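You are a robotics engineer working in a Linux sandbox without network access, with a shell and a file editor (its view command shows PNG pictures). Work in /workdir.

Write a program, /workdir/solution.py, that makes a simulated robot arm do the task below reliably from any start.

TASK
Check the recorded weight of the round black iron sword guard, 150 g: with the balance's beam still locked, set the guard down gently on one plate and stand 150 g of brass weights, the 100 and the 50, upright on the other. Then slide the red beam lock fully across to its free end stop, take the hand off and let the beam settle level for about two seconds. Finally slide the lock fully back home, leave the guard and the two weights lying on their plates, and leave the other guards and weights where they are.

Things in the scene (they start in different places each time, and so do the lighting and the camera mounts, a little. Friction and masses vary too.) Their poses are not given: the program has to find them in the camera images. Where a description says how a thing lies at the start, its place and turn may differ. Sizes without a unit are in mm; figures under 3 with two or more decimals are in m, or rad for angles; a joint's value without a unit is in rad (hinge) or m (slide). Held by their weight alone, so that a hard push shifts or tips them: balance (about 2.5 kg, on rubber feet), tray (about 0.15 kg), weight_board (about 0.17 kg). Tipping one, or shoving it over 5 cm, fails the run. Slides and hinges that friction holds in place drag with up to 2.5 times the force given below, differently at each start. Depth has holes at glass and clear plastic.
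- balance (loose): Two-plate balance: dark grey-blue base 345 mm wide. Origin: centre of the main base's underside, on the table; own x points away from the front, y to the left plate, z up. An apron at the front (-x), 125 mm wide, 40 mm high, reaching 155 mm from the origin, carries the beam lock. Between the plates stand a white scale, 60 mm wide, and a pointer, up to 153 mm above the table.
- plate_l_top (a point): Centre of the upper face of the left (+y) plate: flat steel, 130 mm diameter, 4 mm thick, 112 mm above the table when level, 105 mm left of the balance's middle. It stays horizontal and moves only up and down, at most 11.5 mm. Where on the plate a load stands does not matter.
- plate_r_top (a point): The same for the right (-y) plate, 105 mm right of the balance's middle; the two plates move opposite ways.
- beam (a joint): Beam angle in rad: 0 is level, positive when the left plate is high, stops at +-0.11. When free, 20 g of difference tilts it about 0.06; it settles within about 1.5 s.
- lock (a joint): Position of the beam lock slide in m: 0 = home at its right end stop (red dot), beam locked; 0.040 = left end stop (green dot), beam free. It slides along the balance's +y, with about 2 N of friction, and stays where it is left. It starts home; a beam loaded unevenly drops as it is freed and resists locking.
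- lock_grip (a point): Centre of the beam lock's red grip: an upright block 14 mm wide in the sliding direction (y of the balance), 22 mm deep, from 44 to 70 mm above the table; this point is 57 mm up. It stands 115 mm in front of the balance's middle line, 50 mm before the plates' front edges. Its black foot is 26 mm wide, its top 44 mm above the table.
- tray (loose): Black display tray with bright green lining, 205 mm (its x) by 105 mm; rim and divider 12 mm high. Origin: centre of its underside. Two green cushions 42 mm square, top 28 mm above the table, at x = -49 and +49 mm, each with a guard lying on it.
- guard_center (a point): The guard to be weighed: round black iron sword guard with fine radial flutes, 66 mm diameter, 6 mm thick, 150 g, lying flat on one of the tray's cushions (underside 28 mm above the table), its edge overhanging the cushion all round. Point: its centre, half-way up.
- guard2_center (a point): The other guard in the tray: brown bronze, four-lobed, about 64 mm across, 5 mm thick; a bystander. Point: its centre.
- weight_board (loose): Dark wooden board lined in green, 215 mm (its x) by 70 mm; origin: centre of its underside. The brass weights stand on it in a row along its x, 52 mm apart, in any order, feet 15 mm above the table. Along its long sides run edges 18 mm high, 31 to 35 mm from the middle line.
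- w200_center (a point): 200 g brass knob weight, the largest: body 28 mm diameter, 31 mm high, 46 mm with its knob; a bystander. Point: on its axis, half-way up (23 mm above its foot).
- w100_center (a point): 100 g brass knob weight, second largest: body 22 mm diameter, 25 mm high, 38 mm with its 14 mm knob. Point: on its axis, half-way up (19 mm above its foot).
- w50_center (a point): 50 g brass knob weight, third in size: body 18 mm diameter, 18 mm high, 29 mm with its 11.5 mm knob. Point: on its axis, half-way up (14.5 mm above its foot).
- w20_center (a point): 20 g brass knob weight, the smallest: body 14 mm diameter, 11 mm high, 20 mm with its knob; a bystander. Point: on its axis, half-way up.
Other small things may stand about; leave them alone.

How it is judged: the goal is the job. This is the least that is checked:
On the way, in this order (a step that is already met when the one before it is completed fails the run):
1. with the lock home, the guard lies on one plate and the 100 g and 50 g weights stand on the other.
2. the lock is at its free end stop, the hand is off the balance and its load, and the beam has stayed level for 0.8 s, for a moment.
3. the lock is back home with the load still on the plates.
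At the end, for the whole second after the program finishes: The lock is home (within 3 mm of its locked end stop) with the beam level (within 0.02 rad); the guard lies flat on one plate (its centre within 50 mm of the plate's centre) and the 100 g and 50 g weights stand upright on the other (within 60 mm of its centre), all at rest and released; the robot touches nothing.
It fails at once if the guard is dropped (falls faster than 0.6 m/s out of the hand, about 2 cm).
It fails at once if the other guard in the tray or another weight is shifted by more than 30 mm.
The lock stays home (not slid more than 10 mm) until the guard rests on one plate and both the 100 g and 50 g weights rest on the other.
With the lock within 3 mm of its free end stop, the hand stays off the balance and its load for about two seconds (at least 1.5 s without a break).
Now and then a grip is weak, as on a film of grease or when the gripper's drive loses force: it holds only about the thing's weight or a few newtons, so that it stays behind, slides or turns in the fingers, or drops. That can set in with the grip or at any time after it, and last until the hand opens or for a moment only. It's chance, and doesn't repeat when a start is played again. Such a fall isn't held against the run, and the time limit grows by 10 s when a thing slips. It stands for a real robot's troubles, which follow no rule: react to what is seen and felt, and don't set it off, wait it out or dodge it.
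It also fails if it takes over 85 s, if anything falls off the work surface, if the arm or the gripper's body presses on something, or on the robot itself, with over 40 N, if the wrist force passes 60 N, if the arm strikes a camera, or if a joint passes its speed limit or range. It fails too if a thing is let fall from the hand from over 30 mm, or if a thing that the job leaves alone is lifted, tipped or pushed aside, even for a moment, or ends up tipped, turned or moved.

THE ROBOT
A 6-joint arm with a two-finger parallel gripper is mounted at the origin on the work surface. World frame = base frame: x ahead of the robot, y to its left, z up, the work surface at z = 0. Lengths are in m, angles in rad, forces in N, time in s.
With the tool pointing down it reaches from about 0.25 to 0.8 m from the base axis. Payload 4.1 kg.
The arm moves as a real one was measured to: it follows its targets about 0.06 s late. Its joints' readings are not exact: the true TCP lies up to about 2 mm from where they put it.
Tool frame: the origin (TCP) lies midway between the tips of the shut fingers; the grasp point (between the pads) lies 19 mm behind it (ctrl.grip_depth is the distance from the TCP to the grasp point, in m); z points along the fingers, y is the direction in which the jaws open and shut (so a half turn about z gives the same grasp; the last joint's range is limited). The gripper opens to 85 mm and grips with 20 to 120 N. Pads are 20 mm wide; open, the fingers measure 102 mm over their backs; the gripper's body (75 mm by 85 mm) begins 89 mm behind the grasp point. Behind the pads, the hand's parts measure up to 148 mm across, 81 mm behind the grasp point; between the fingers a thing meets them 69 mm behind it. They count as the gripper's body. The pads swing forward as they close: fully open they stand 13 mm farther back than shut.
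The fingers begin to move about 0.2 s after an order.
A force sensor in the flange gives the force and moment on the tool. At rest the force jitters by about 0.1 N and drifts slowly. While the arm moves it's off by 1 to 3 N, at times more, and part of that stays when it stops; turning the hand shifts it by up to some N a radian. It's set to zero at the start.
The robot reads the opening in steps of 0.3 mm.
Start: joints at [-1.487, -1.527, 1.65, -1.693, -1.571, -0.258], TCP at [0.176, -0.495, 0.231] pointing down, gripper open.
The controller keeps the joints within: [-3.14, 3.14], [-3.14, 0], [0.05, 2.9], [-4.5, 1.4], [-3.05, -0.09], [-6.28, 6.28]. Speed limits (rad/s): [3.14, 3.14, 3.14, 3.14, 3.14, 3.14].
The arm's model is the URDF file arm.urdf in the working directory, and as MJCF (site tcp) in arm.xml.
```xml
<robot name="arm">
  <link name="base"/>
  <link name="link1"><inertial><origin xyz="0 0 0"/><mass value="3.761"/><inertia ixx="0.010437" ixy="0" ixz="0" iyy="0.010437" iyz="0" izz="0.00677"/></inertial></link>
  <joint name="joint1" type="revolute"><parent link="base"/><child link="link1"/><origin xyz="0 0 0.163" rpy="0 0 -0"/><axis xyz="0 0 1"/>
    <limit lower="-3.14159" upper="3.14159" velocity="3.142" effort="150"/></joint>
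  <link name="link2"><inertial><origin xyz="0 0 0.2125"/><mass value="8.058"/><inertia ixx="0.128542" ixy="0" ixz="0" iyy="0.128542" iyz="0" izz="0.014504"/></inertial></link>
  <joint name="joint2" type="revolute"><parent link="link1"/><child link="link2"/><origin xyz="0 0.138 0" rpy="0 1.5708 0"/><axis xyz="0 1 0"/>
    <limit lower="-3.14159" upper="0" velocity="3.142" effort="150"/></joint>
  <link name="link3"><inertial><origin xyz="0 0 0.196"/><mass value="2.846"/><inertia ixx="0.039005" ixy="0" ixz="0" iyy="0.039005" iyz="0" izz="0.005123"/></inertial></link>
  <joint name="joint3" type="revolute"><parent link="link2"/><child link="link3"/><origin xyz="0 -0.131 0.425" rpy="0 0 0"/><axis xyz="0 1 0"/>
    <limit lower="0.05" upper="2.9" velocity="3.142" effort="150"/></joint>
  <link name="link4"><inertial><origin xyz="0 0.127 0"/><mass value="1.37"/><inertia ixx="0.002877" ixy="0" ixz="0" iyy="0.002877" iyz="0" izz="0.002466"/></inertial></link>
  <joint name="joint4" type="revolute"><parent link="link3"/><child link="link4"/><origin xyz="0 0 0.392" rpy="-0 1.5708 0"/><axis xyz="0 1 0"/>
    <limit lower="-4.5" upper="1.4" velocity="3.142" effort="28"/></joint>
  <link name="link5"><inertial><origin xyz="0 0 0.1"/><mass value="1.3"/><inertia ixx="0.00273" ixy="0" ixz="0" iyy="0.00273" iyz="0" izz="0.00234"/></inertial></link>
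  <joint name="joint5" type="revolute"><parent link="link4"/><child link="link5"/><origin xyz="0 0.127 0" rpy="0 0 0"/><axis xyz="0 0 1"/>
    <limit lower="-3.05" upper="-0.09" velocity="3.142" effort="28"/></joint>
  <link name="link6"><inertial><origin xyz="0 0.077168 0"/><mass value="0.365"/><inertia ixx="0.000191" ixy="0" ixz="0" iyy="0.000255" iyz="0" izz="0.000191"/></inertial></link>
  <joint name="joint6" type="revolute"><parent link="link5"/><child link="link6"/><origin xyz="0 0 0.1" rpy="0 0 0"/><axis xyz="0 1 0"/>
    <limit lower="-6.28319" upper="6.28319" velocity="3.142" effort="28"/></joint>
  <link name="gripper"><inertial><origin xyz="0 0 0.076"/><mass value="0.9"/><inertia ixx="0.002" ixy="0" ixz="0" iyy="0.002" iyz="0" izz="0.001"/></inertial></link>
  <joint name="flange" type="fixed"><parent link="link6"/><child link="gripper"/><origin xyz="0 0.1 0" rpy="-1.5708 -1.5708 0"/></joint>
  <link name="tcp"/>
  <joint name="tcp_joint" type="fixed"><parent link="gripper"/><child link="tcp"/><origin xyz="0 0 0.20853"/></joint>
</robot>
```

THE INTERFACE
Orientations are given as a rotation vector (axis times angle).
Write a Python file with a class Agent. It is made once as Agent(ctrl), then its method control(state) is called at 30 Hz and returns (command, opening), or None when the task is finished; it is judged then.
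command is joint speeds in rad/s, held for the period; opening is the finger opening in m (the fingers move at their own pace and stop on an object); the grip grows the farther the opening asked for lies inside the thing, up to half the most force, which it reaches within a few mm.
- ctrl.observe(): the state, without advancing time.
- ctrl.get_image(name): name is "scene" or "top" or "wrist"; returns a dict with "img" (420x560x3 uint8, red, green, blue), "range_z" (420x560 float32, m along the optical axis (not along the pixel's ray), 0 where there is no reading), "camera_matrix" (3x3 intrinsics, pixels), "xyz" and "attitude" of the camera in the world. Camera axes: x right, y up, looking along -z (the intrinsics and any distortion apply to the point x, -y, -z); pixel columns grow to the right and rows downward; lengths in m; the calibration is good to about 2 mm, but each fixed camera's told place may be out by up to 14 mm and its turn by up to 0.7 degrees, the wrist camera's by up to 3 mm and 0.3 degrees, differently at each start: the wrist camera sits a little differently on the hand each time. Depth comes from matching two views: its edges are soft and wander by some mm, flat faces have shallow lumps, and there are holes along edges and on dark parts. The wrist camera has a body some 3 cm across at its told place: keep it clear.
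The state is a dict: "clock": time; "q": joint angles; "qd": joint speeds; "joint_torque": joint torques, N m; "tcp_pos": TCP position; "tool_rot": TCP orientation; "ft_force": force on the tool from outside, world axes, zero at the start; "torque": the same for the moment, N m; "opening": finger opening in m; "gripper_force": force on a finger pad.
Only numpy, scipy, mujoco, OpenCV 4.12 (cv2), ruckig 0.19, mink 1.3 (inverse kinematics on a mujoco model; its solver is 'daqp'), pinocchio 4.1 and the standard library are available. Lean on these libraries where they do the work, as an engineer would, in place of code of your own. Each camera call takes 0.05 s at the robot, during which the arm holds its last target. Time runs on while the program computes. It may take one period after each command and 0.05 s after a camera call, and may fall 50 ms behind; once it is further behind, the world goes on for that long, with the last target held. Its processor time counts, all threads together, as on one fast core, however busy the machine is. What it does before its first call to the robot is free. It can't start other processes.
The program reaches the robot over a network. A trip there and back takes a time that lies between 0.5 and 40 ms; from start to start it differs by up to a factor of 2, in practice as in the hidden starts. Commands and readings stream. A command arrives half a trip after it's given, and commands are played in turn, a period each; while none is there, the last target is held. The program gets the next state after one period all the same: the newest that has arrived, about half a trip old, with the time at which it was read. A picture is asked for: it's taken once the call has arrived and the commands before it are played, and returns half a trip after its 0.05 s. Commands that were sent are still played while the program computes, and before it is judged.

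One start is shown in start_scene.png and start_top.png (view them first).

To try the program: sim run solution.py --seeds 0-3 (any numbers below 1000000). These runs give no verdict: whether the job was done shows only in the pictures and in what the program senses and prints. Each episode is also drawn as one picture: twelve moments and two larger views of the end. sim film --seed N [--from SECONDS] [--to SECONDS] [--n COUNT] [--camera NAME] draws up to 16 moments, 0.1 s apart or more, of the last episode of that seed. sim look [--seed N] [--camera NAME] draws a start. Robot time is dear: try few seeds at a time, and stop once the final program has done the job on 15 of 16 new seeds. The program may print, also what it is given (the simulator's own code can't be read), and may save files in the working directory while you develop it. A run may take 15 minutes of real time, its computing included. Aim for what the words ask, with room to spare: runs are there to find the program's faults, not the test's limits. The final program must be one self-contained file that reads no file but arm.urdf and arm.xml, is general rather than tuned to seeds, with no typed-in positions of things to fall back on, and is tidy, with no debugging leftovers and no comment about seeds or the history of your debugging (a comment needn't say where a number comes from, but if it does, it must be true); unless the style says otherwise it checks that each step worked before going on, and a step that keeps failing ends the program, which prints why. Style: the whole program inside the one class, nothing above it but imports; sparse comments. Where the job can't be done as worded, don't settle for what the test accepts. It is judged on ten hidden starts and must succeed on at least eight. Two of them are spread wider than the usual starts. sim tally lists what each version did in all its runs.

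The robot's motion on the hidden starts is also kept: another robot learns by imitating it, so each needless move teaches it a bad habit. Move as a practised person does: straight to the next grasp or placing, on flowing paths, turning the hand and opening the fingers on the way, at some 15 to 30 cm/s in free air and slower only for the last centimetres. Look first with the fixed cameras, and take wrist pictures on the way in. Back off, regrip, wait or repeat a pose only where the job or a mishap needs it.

View /workdir/start_scene.png

View /workdir/start_top.png

```bash
cd /workdir; ls -la; cat arm.xml; sim --help; sim run --help; sim look --help; sim film --help; nproc; which python python3
```

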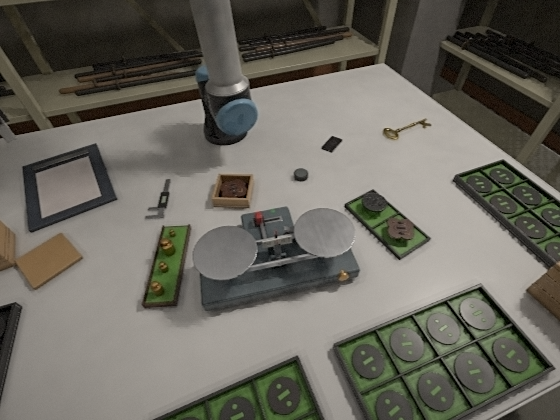

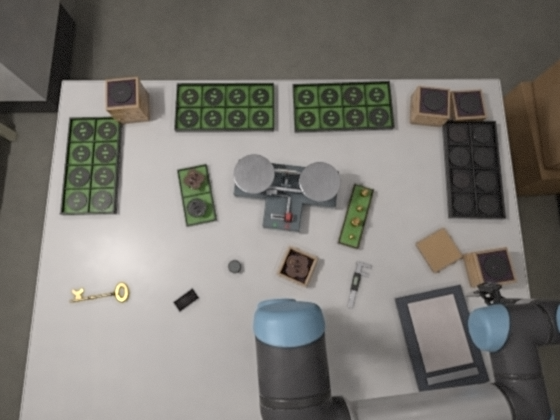

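```text
total 644
drwxr-xr-x  3 agent agent   4096 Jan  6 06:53 .
drwxr-xr-x 23 root  root    4096 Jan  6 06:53 ..
-rw-r--r--  1 agent agent   2854 Jan  1  1970 arm.urdf
-rw-r--r--  1 agent agent   1909 Jan  1  1970 arm.xml
drwxr-xr-x  2 agent agent   4096 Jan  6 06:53 pics
-rw-r--r--  1 agent agent 345160 Jan  1  1970 start_scene.png
-rw-r--r--  1 agent agent 289655 Jan  1  1970 start_top.png
<mujoco model="arm">
  <compiler angle="radian" eulerseq="XYZ"/>
  <worldbody>
    <body name="link1" pos="0 0 0.163" euler="0 0 -0">
      <joint name="joint1" axis="0 0 1" range="-3.14159 3.14159" armature="2.92"/>
      <inertial pos="0 0 0" mass="3.761" fullinertia="0.010437 0.010437 0.00677 0 0 0"/>
      <body name="link2" pos="0 0.138 0" euler="0 1.5708 0">
        <joint name="joint2" axis="0 1 0" range="-3.14159 0" armature="2.92"/>
        <inertial pos="0 0 0.2125" mass="8.058" fullinertia="0.128542 0.128542 0.014504 0 0 0"/>
        <body name="link3" pos="0 -0.131 0.425" euler="0 0 0">
          <joint name="joint3" axis="0 1 0" range="0.05 2.9" armature="2.59"/>
          <inertial pos="0 0 0.196" mass="2.846" fullinertia="0.039005 0.039005 0.005123 0 0 0"/>
          <body name="link4" pos="0 0 0.392" euler="-0 1.5708 0">
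            <joint name="joint4" axis="0 1 0" range="-4.5 1.4" armature="0.303"/>
            <inertial pos="0 0.127 0" mass="1.37" fullinertia="0.002877 0.002877 0.002466 0 0 0"/>
            <body name="link5" pos="0 0.127 0" euler="0 0 0">
              <joint name="joint5" axis="0 0 1" range="-3.05 -0.09" armature="0.298"/>
              <inertial pos="0 0 0.1" mass="1.3" fullinertia="0.00273 0.00273 0.00234 0 0 0"/>
              <body name="link6" pos="0 0 0.1" euler="0 0 0">
                <joint name="joint6" axis="0 1 0" range="-6.28319 6.28319" armature="0.292"/>
                <inertial pos="0 0.077168 0" mass="0.365" fullinertia="0.000191 0.000255 0.000191 0 0 0"/>
                <body name="gripper" pos="0 0.1 0" euler="-1.5708 -1.5708 0">
                  <inertial pos="0 0 0.076" mass="0.9" diaginertia="0.002 0.002 0.001"/>
                  <site name="tcp" pos="0 0 0.20853"/>
                </body>
              </body>
            </body>
          </body>
        </body>
      </body>
    </body>
  </worldbody>
</mujoco>usage: sim [-h] {run,look,film,tally} ...

positional arguments:
  {run,look,film,tally}

options:
  -h, --help            show this help message and exit
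usage: sim run [-h] [--seeds SEEDS] [--film] program

positional arguments:
  program

options:
  -h, --help     show this help message and exit
  --seeds SEEDS
  --film
usage: sim look [-h] [--seed SEED] [--camera CAMERA]

options:
  -h, --help       show this help message and exit
  --seed SEED
  --camera CAMERA
usage: sim film [-h] [--seed SEED] [--from START] [--to STOP] [--n N]
                [--camera CAMERA]

options:
  -h, --help       show this help message and exit
  --seed SEED
  --from START
  --to STOP
  --n N
  --camera CAMERA
4
/bin/python
/bin/python3
```

```bash
cd /workdir; mkdir -p data; cat > grab.py <<'E'
import numpy as np, pickle, os, time
class Agent:
    def __init__(s, ctrl):
        s.c=ctrl
    def control(s, st):
        d={n:s.c.get_image(n) for n in ('top','scene','wrist')}
        d['st']=st
        n=len(os.listdir('data'))
        pickle.dump(d,open('data/s%03d.pkl'%n,'wb'))
        print(n, [a for a in dir(s.c) if not a.startswith('_')], st)
        for k in ('top','scene','wrist'): print(k,{a:b for a,b in d[k].items() if a not in('img','range_z')})
        return None
E
time sim run grab.py --seeds 0-1; ls data pics; sim tally
```

```text
seed 0: ran (1.55 s)
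  peaks (forces smoothed over 0.04 s; joint_speed as a share of its limit): {'wrist_N': 0.03, 'joint_speed': 0.0}
  printed:
    1 ['Unreachable', 'get_image', 'grip_depth', 'observe'] {'clock': 0.0, 'q': array([-1.4871  , -1.527096,  1.649604, -1.6932  , -1.5708  , -0.258108]), 'qd': array([ 3.40742962e-04, -3.88734364e-05, -7.84589986e-04, -6.03988395e-04,
           -7.18201359e-04, -5.21036723e-04]), 'joint_torque': array([ 3.25706551e-02, -2.48886070e+01, -2.29609154e+01, -2.55851937e+00,
            8.94059476e-04,  1.57365431e-02]), 'tcp_pos': array([ 0.17596419, -0.49461765,  0.23115472]), 'tool_rot': array([-2.56681930e+00,  1.81123046e+00,  1.09762199e-04]), 'ft_force': array([0., 0., 0.]), 'torque': array([-3.61136903e-05, -5.08131160e-04,  3.07373823e-04]), 'gripper_force': 0.0, 'opening': 0.085536}
    top {'camera_matrix': array([[367.92518173,   0.        , 276.62169072],
           [  0.        , 367.92518173, 214.204409  ],
           [  0.        ,   0.        ,   1.        ]]), 'xyz': array([0.24705396, 0.01651021, 1.22796182]), 'attitude': array([ 0.15385711, -0.15542604, -1.5477428 ])}
    scene {'camera_matrix': array([[313.9999069 ,   0.        , 285.00952724],
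           [  0.        , 313.9999069 , 208.60245977],
           [  0.        ,   0.        ,   1.        ]]), 'xyz': array([ 0.94930238, -0.16993896,  0.65770336]), 'attitude': array([0.65382045, 0.44710399, 1.16686662])}
    wrist {'camera_matrix': array([[459.8740178 ,   0.        , 273.33347821],
           [  0.        , 459.8740178 , 205.8329887 ],
           [  0.        ,   0.        ,   1.        ]]), 'xyz': array([ 0.18127528, -0.56566919,  0.41960694]), 'attitude': array([-0.0566513 ,  0.32990741, -2.78210713])}
seed 1: ran (1.51 s)
  peaks (forces smoothed over 0.04 s; joint_speed as a share of its limit): {'wrist_N': 0.03, 'joint_speed': 0.0}
  printed:
    0 ['Unreachable', 'get_image', 'grip_depth', 'observe'] {'clock': 0.0, 'q': array([-1.4871  , -1.527096,  1.649604, -1.6932  , -1.5708  , -0.258096]), 'qd': array([-0.00016986,  0.00032107, -0.00067569, -0.00032741,  0.00070264,
            0.00012323]), 'joint_torque': array([  0.0411028 , -24.94020088, -22.94144209,  -2.55267631,
             0.04437198,   0.03663797]), 'tcp_pos': array([ 0.17596419, -0.49461765,  0.23115472]), 'tool_rot': array([-2.56680843e+00,  1.81124586e+00,  1.09762930e-04]), 'ft_force': array([0., 0., 0.]), 'torque': array([0.00588953, 0.00392613, 0.00221924]), 'gripper_force': 0.0, 'opening': 0.085536}
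    top {'camera_matrix': array([[367.92518173,   0.        , 276.62169072],
           [  0.        , 367.92518173, 214.204409  ],
           [  0.        ,   0.        ,   1.        ]]), 'xyz': array([0.2365193 , 0.04020606, 1.20349758]), 'attitude': array([ 0.15891565, -0.16863301, -1.68829108])}
    scene {'camera_matrix': array([[313.9999069 ,   0.        , 285.00952724],
           [  0.        , 313.9999069 , 208.60245977],
           [  0.        ,   0.        ,   1.        ]]), 'xyz': array([ 0.93691415, -0.14685411,  0.65047972]), 'attitude': array([0.59209857, 0.42542929, 1.16899294])}
    wrist {'camera_matrix': array([[459.8740178 ,   0.        , 273.33347821],
           [  0.        , 459.8740178 , 205.8329887 ],
           [  0.        ,   0.        ,   1.        ]]), 'xyz': array([ 0.18127546, -0.56566915,  0.41960633]), 'attitude': array([-0.05665128,  0.32990741, -2.78210729])}
2 run
data:
s000.pkl
s001.pkl

pics:
version 1, grab.py: 2 runs, on seeds 0-1; peak wrist force 0 N, highest fall 0 mm, largest shift of a thing to be left alone 0 mm
The program as it stands hasn't run.

real	0m9.927s
user	0m0.056s
sys	0m0.012s
```

```bash
cd /workdir; mv data/s000.pkl data/t.pkl; mv data/s001.pkl data/seed0.pkl; mv data/t.pkl data/seed1.pkl
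cat > grab.py <<'E'
import numpy as np, pickle, os, time
class Agent:
    def __init__(s, ctrl):
        s.c=ctrl
    def control(s, st):
        d={n:s.c.get_image(n) for n in ('top','scene','wrist')}
        d['st']=st
        n='%06d'%(abs(d['top']['xyz'][0])*1e9%1e6)
        pickle.dump(d,open('data/k%s.pkl'%n,'wb'))
        print('KEY',n)
        return None
E
sim run grab.py --seeds 2-13 > o.txt; grep -E "^seed|KEY" o.txt | paste - - | awk '{gsub(":","",$2); print "mv data/k"$NF".pkl data/seed"$2".pkl"}' | sh; ls data
cat > m.py <<'E'
import pickle,cv2,numpy as np
for cam in('top','scene'):
    ims=[pickle.load(open(f'data/seed{i}.pkl','rb'))[cam]['img'][:,:,::-1] for i in range(12)]
    cv2.imwrite(f'pics/m_{cam}.png',np.vstack([np.hstack(ims[i*3:i*3+3]) for i in range(4)]))
E
python m.py; python -c "import matplotlib"
```

View /workdir/pics/m_top.png

View /workdir/pics/m_scene.png

```text
seed0.pkl
seed1.pkl
seed10.pkl
seed11.pkl
seed12.pkl
seed13.pkl
seed2.pkl
seed3.pkl
seed4.pkl
seed5.pkl
seed6.pkl
seed7.pkl
seed8.pkl
seed9.pkl
Traceback (most recent call last):
  File "<string>", line 1, in <module>
    import matplotlib
ModuleNotFoundError: No module named 'matplotlib'
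```

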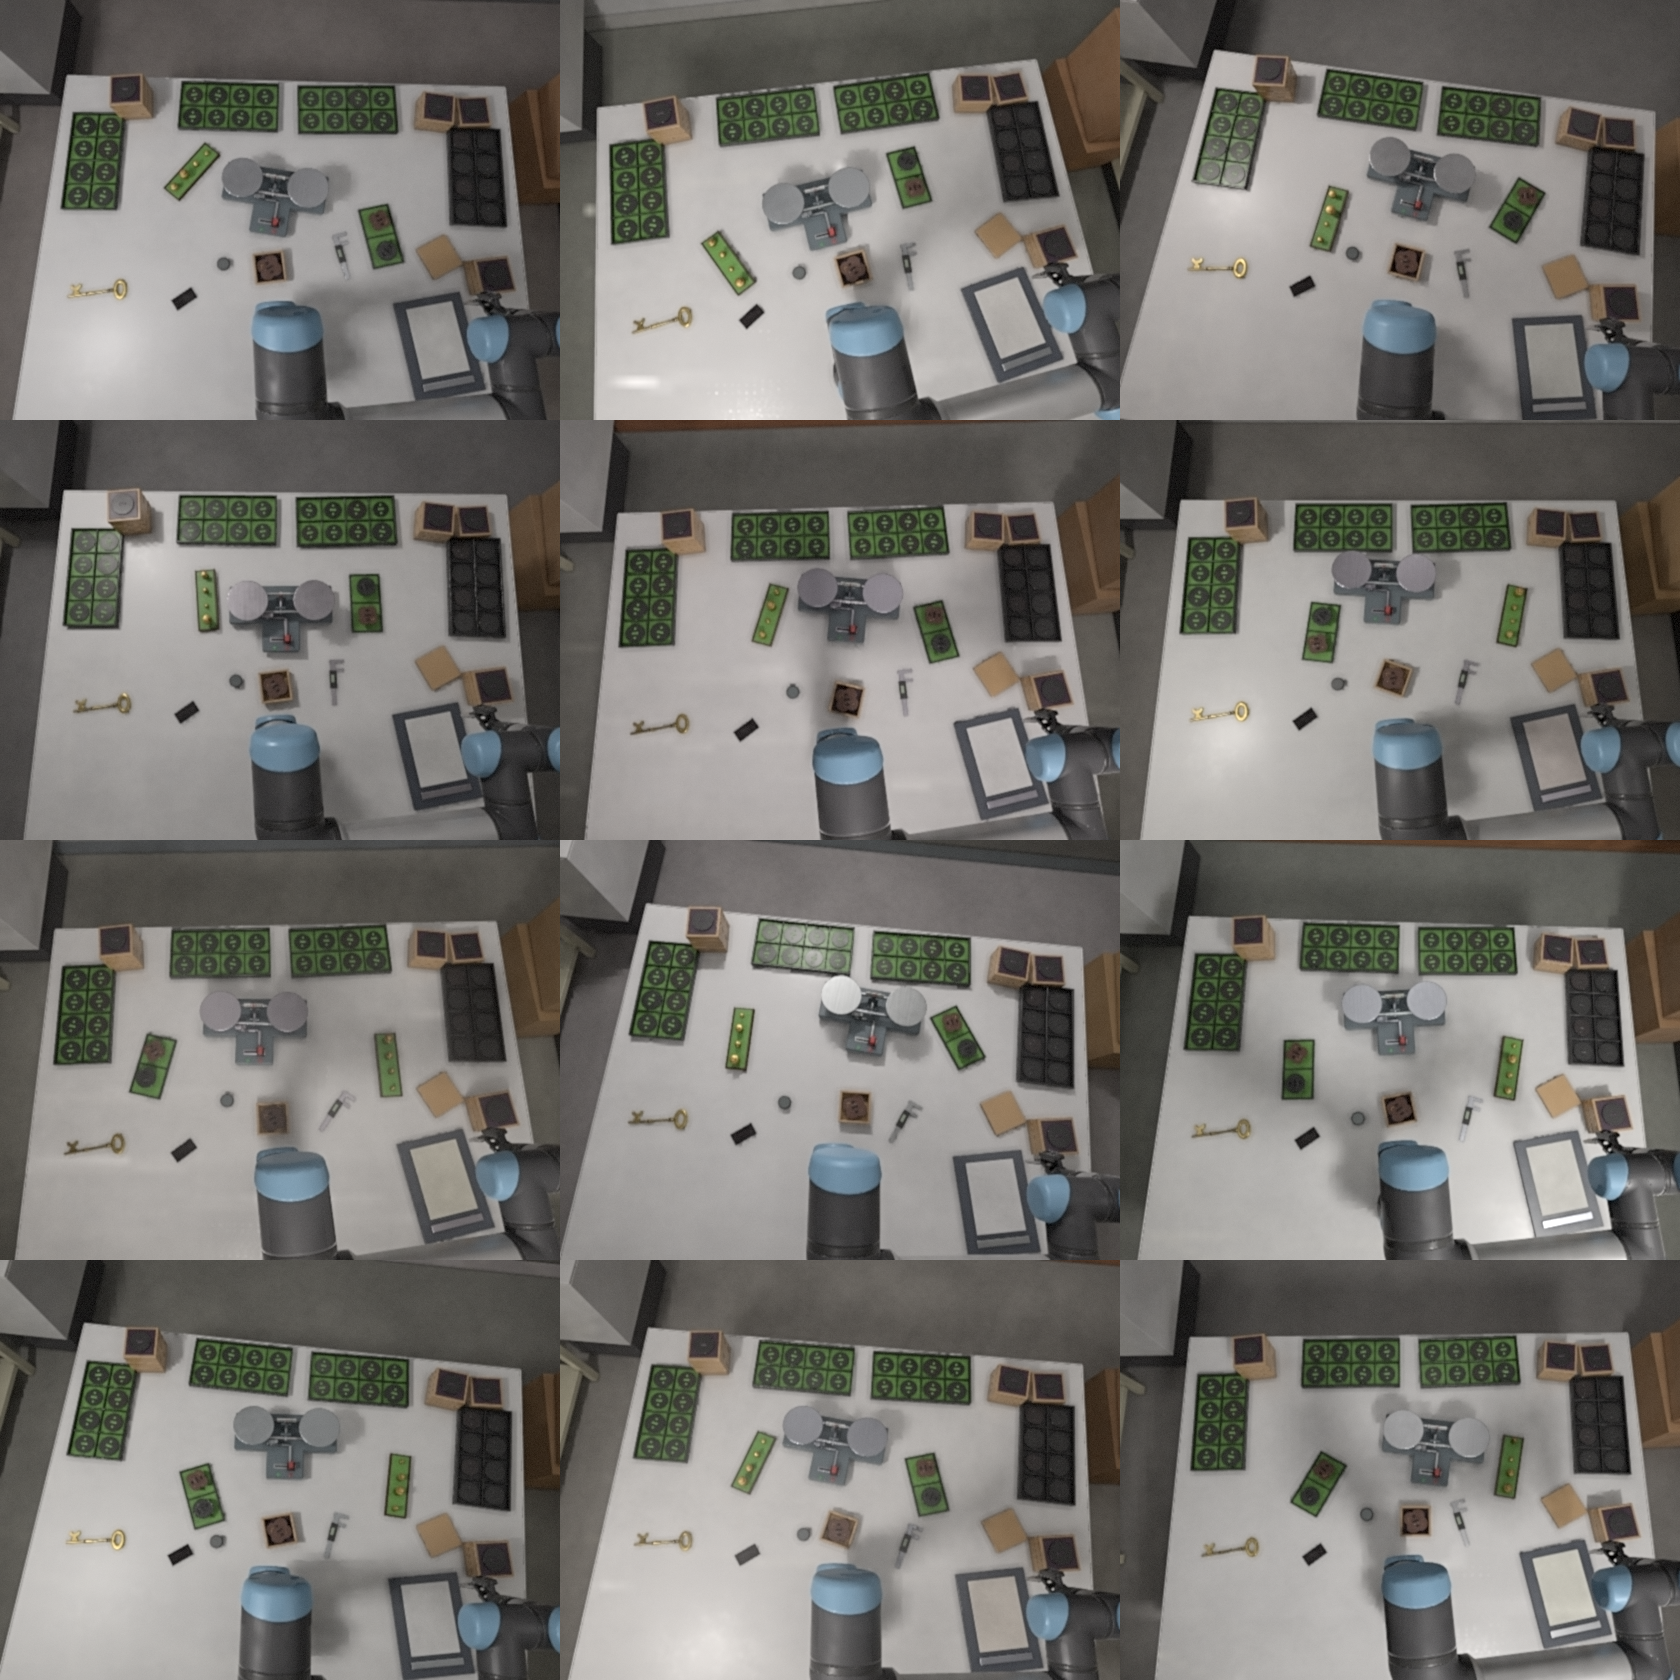

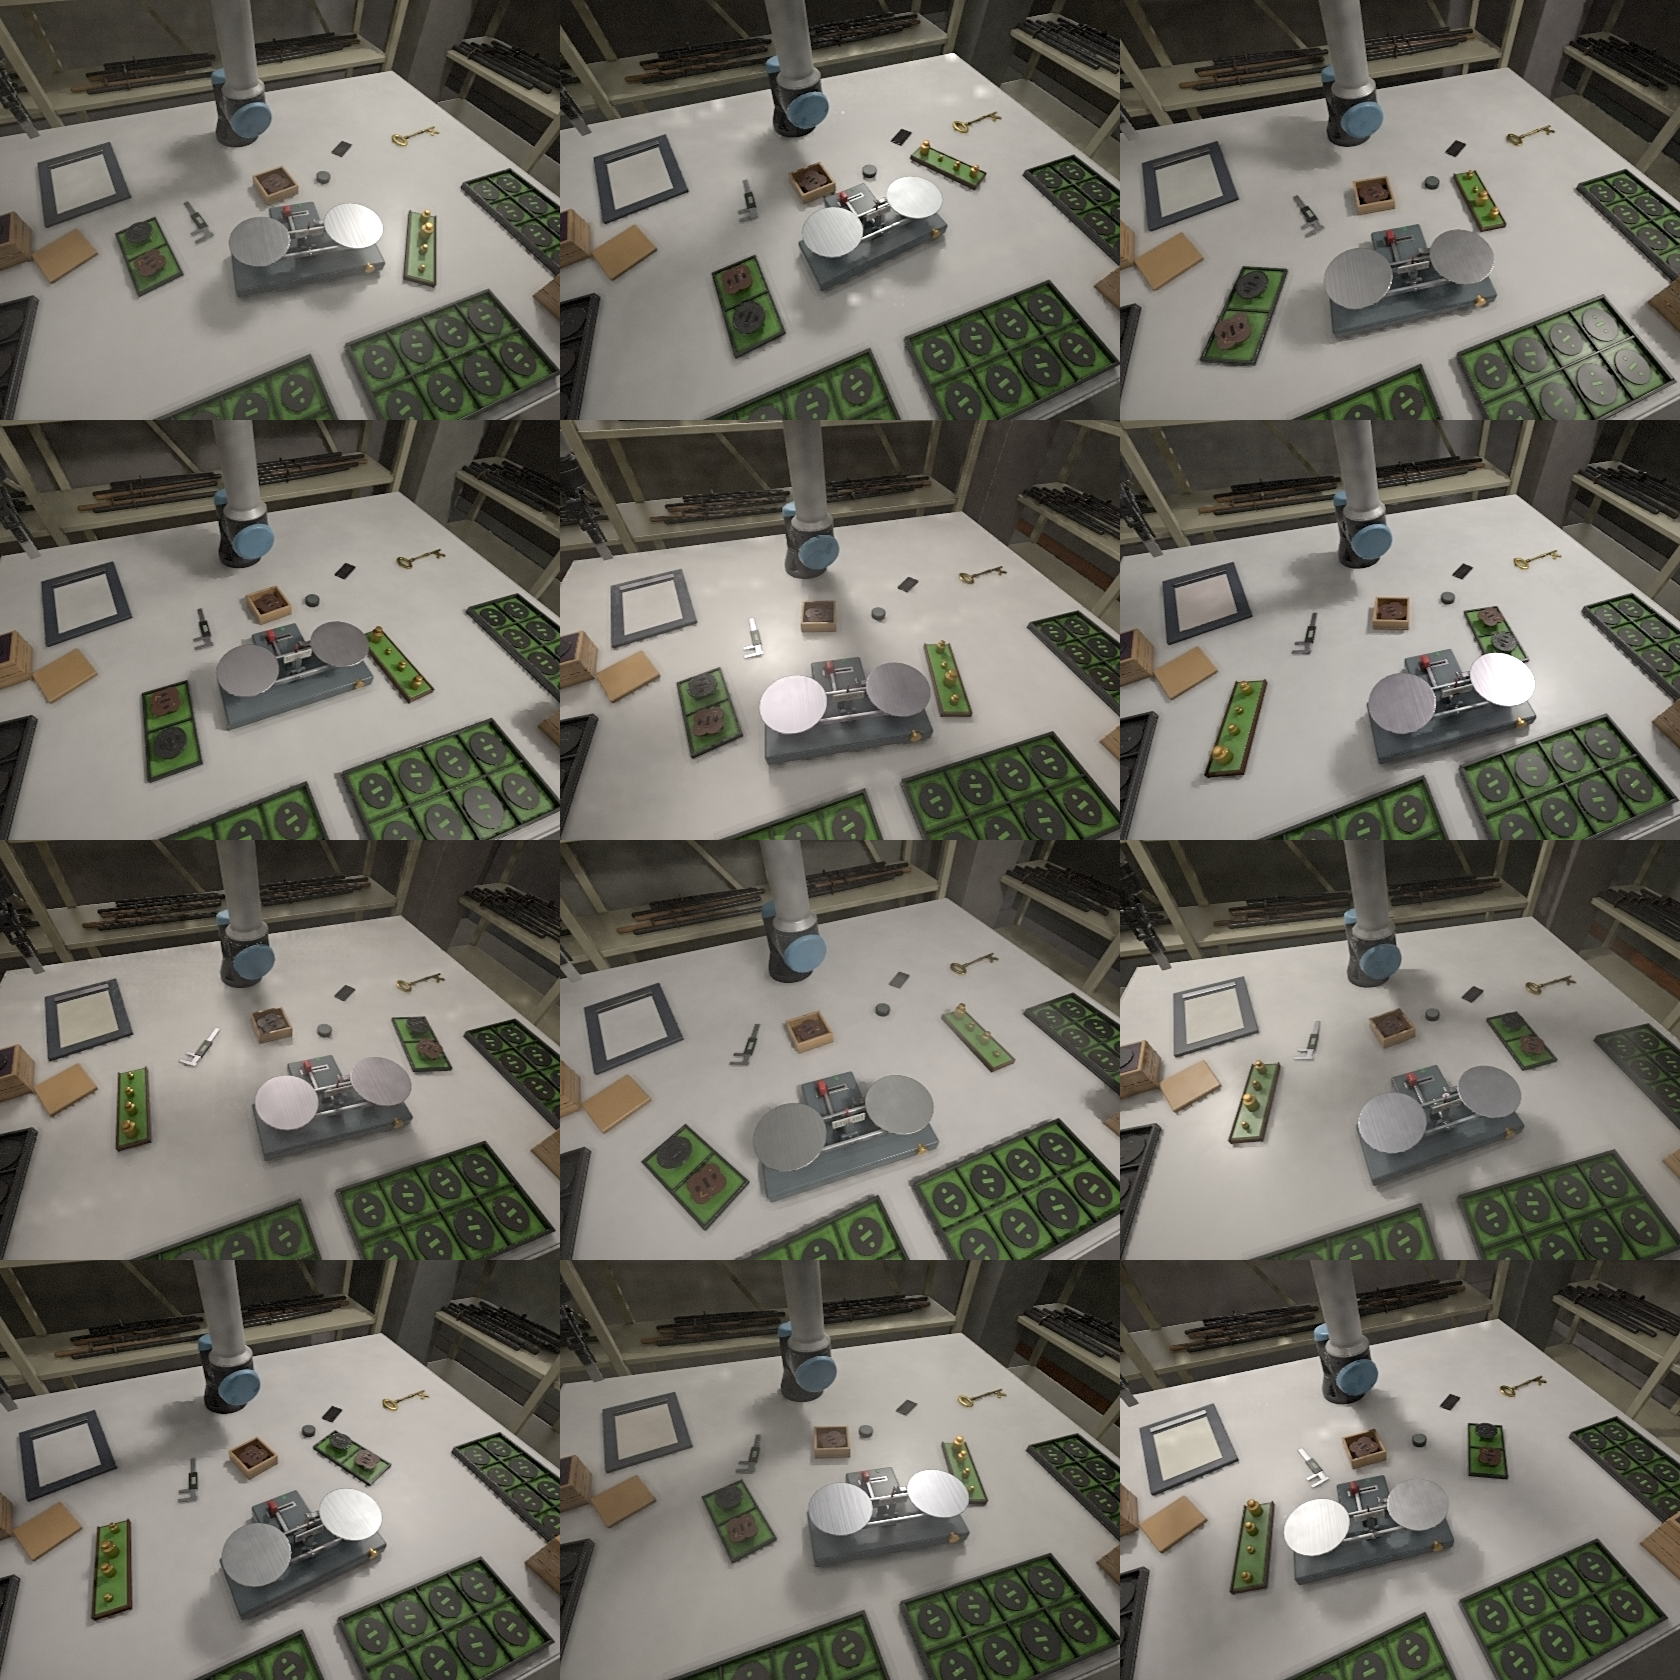

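```bash
cd /workdir; cat > u.py <<'E'
import pickle,cv2,numpy as np
from scipy.spatial.transform import Rotation as Ro
def load(i): return pickle.load(open(f'data/seed{i}.pkl','rb'))
def cloud(c):
    K=c['camera_matrix'];z=c['range_z'];v,u=np.indices(z.shape)
    p=np.stack([(u-K[0,2])/K[0,0]*z,-(v-K[1,2])/K[1,1]*z,-z],-1)
    return p@Ro.from_rotvec(c['attitude']).as_matrix().T+c['xyz']
def hm(c,lo=-.02,hi=.16):
    P=cloud(c);h=cv2.applyColorMap((np.clip((P[...,2]-lo)/(hi-lo),0,1)*255).astype('u1'),cv2.COLORMAP_TURBO);h[c['range_z']==0]=0;return h
E
cat > m.py <<'E'
from u import *
d=load(0)
rows=[]
for cam,sl in(('top',np.s_[110:320,140:420]),('scene',np.s_[120:330,170:450])):
    rows.append(np.hstack([cv2.resize(x[sl],None,fx=3,fy=3,interpolation=cv2.INTER_NEAREST) for x in (d[cam]['img'][...,::-1],hm(d[cam]))]))
rows.append(np.hstack([d['wrist']['img'][...,::-1],hm(d['wrist']),hm(d['top'],-.02,.02)]))
cv2.imwrite('pics/a.png',np.vstack(rows))
for i in range(14):
    d=load(i);w=d['wrist'];R=Ro.from_rotvec(d['st']['tool_rot'])
    print(R.inv().apply(w['xyz']-d['st']['tcp_pos']).round(4),(R.inv()*Ro.from_rotvec(w['attitude'])).as_matrix().round(3).tolist(), d['top']['xyz'].round(2),d['scene']['xyz'].round(2))
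print(R.as_matrix())
E
python m.py
```

View /workdir/pics/a.png

```text
[ 0.0687  0.0188 -0.1885] [[-0.0, 0.972, 0.234], [1.0, -0.0, 0.0], [0.0, 0.234, -0.972]] [0.25 0.02 1.23] [ 0.95 -0.17  0.66]
[ 0.0687  0.0188 -0.1885] [[0.0, 0.972, 0.234], [1.0, -0.0, 0.0], [0.0, 0.234, -0.972]] [0.24 0.04 1.2 ] [ 0.94 -0.15  0.65]
[ 0.0687  0.0188 -0.1885] [[0.0, 0.972, 0.234], [1.0, -0.0, 0.0], [0.0, 0.234, -0.972]] [0.24 0.01 1.21] [ 0.92 -0.14  0.64]
[ 0.0687  0.0188 -0.1885] [[0.0, 0.972, 0.234], [1.0, -0.0, 0.0], [0.0, 0.234, -0.972]] [0.27 0.   1.24] [ 0.94 -0.13  0.64]
[ 0.0687  0.0188 -0.1885] [[0.0, 0.972, 0.234], [1.0, -0.0, 0.0], [0.0, 0.234, -0.972]] [0.25 0.01 1.22] [ 0.96 -0.15  0.65]
[ 0.0687  0.0188 -0.1885] [[-0.0, 0.972, 0.234], [1.0, -0.0, 0.0], [0.0, 0.234, -0.972]] [0.24 0.02 1.23] [ 0.97 -0.15  0.65]
[ 0.0687  0.0188 -0.1885] [[0.0, 0.972, 0.234], [1.0, -0.0, 0.0], [0.0, 0.234, -0.972]] [0.23 0.02 1.21] [ 0.95 -0.14  0.66]
[ 0.0687  0.0188 -0.1885] [[-0.0, 0.972, 0.234], [1.0, -0.0, 0.0], [0.0, 0.234, -0.972]] [0.22 0.02 1.21] [ 0.92 -0.16  0.63]
[ 0.0687  0.0188 -0.1885] [[0.0, 0.972, 0.234], [1.0, -0.0, 0.0], [0.0, 0.234, -0.972]] [0.24 0.03 1.24] [ 0.95 -0.13  0.65]
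[ 0.0687  0.0188 -0.1885] [[0.0, 0.972, 0.234], [1.0, -0.0, 0.0], [0.0, 0.234, -0.972]] [0.26 0.02 1.22] [ 0.92 -0.15  0.66]
[ 0.0687  0.0188 -0.1885] [[-0.0, 0.972, 0.234], [1.0, -0.0, 0.0], [0.0, 0.234, -0.972]] [0.24 0.01 1.23] [ 0.96 -0.15  0.63]
[ 0.0687  0.0188 -0.1884] [[0.0, 0.972, 0.234], [1.0, -0.0, 0.0], [0.0, 0.234, -0.972]] [0.25 0.02 1.24] [ 0.93 -0.15  0.66]
[ 0.0687  0.0188 -0.1885] [[0.0, 0.972, 0.234], [1.0, -0.0, 0.0], [0.0, 0.234, -0.972]] [0.24 0.03 1.21] [ 0.96 -0.13  0.63]
[ 0.0687  0.0188 -0.1885] [[0.0, 0.972, 0.234], [1.0, -0.0, 0.0], [0.0, 0.234, -0.972]] [0.26 0.03 1.24] [ 0.92 -0.13  0.63]
[[ 3.35176280e-01 -9.42155434e-01 -1.23819257e-05]
 [-9.42155428e-01 -3.35176279e-01  1.03654524e-04]
 [-1.01808801e-04 -2.30768394e-05 -9.99999995e-01]]
```

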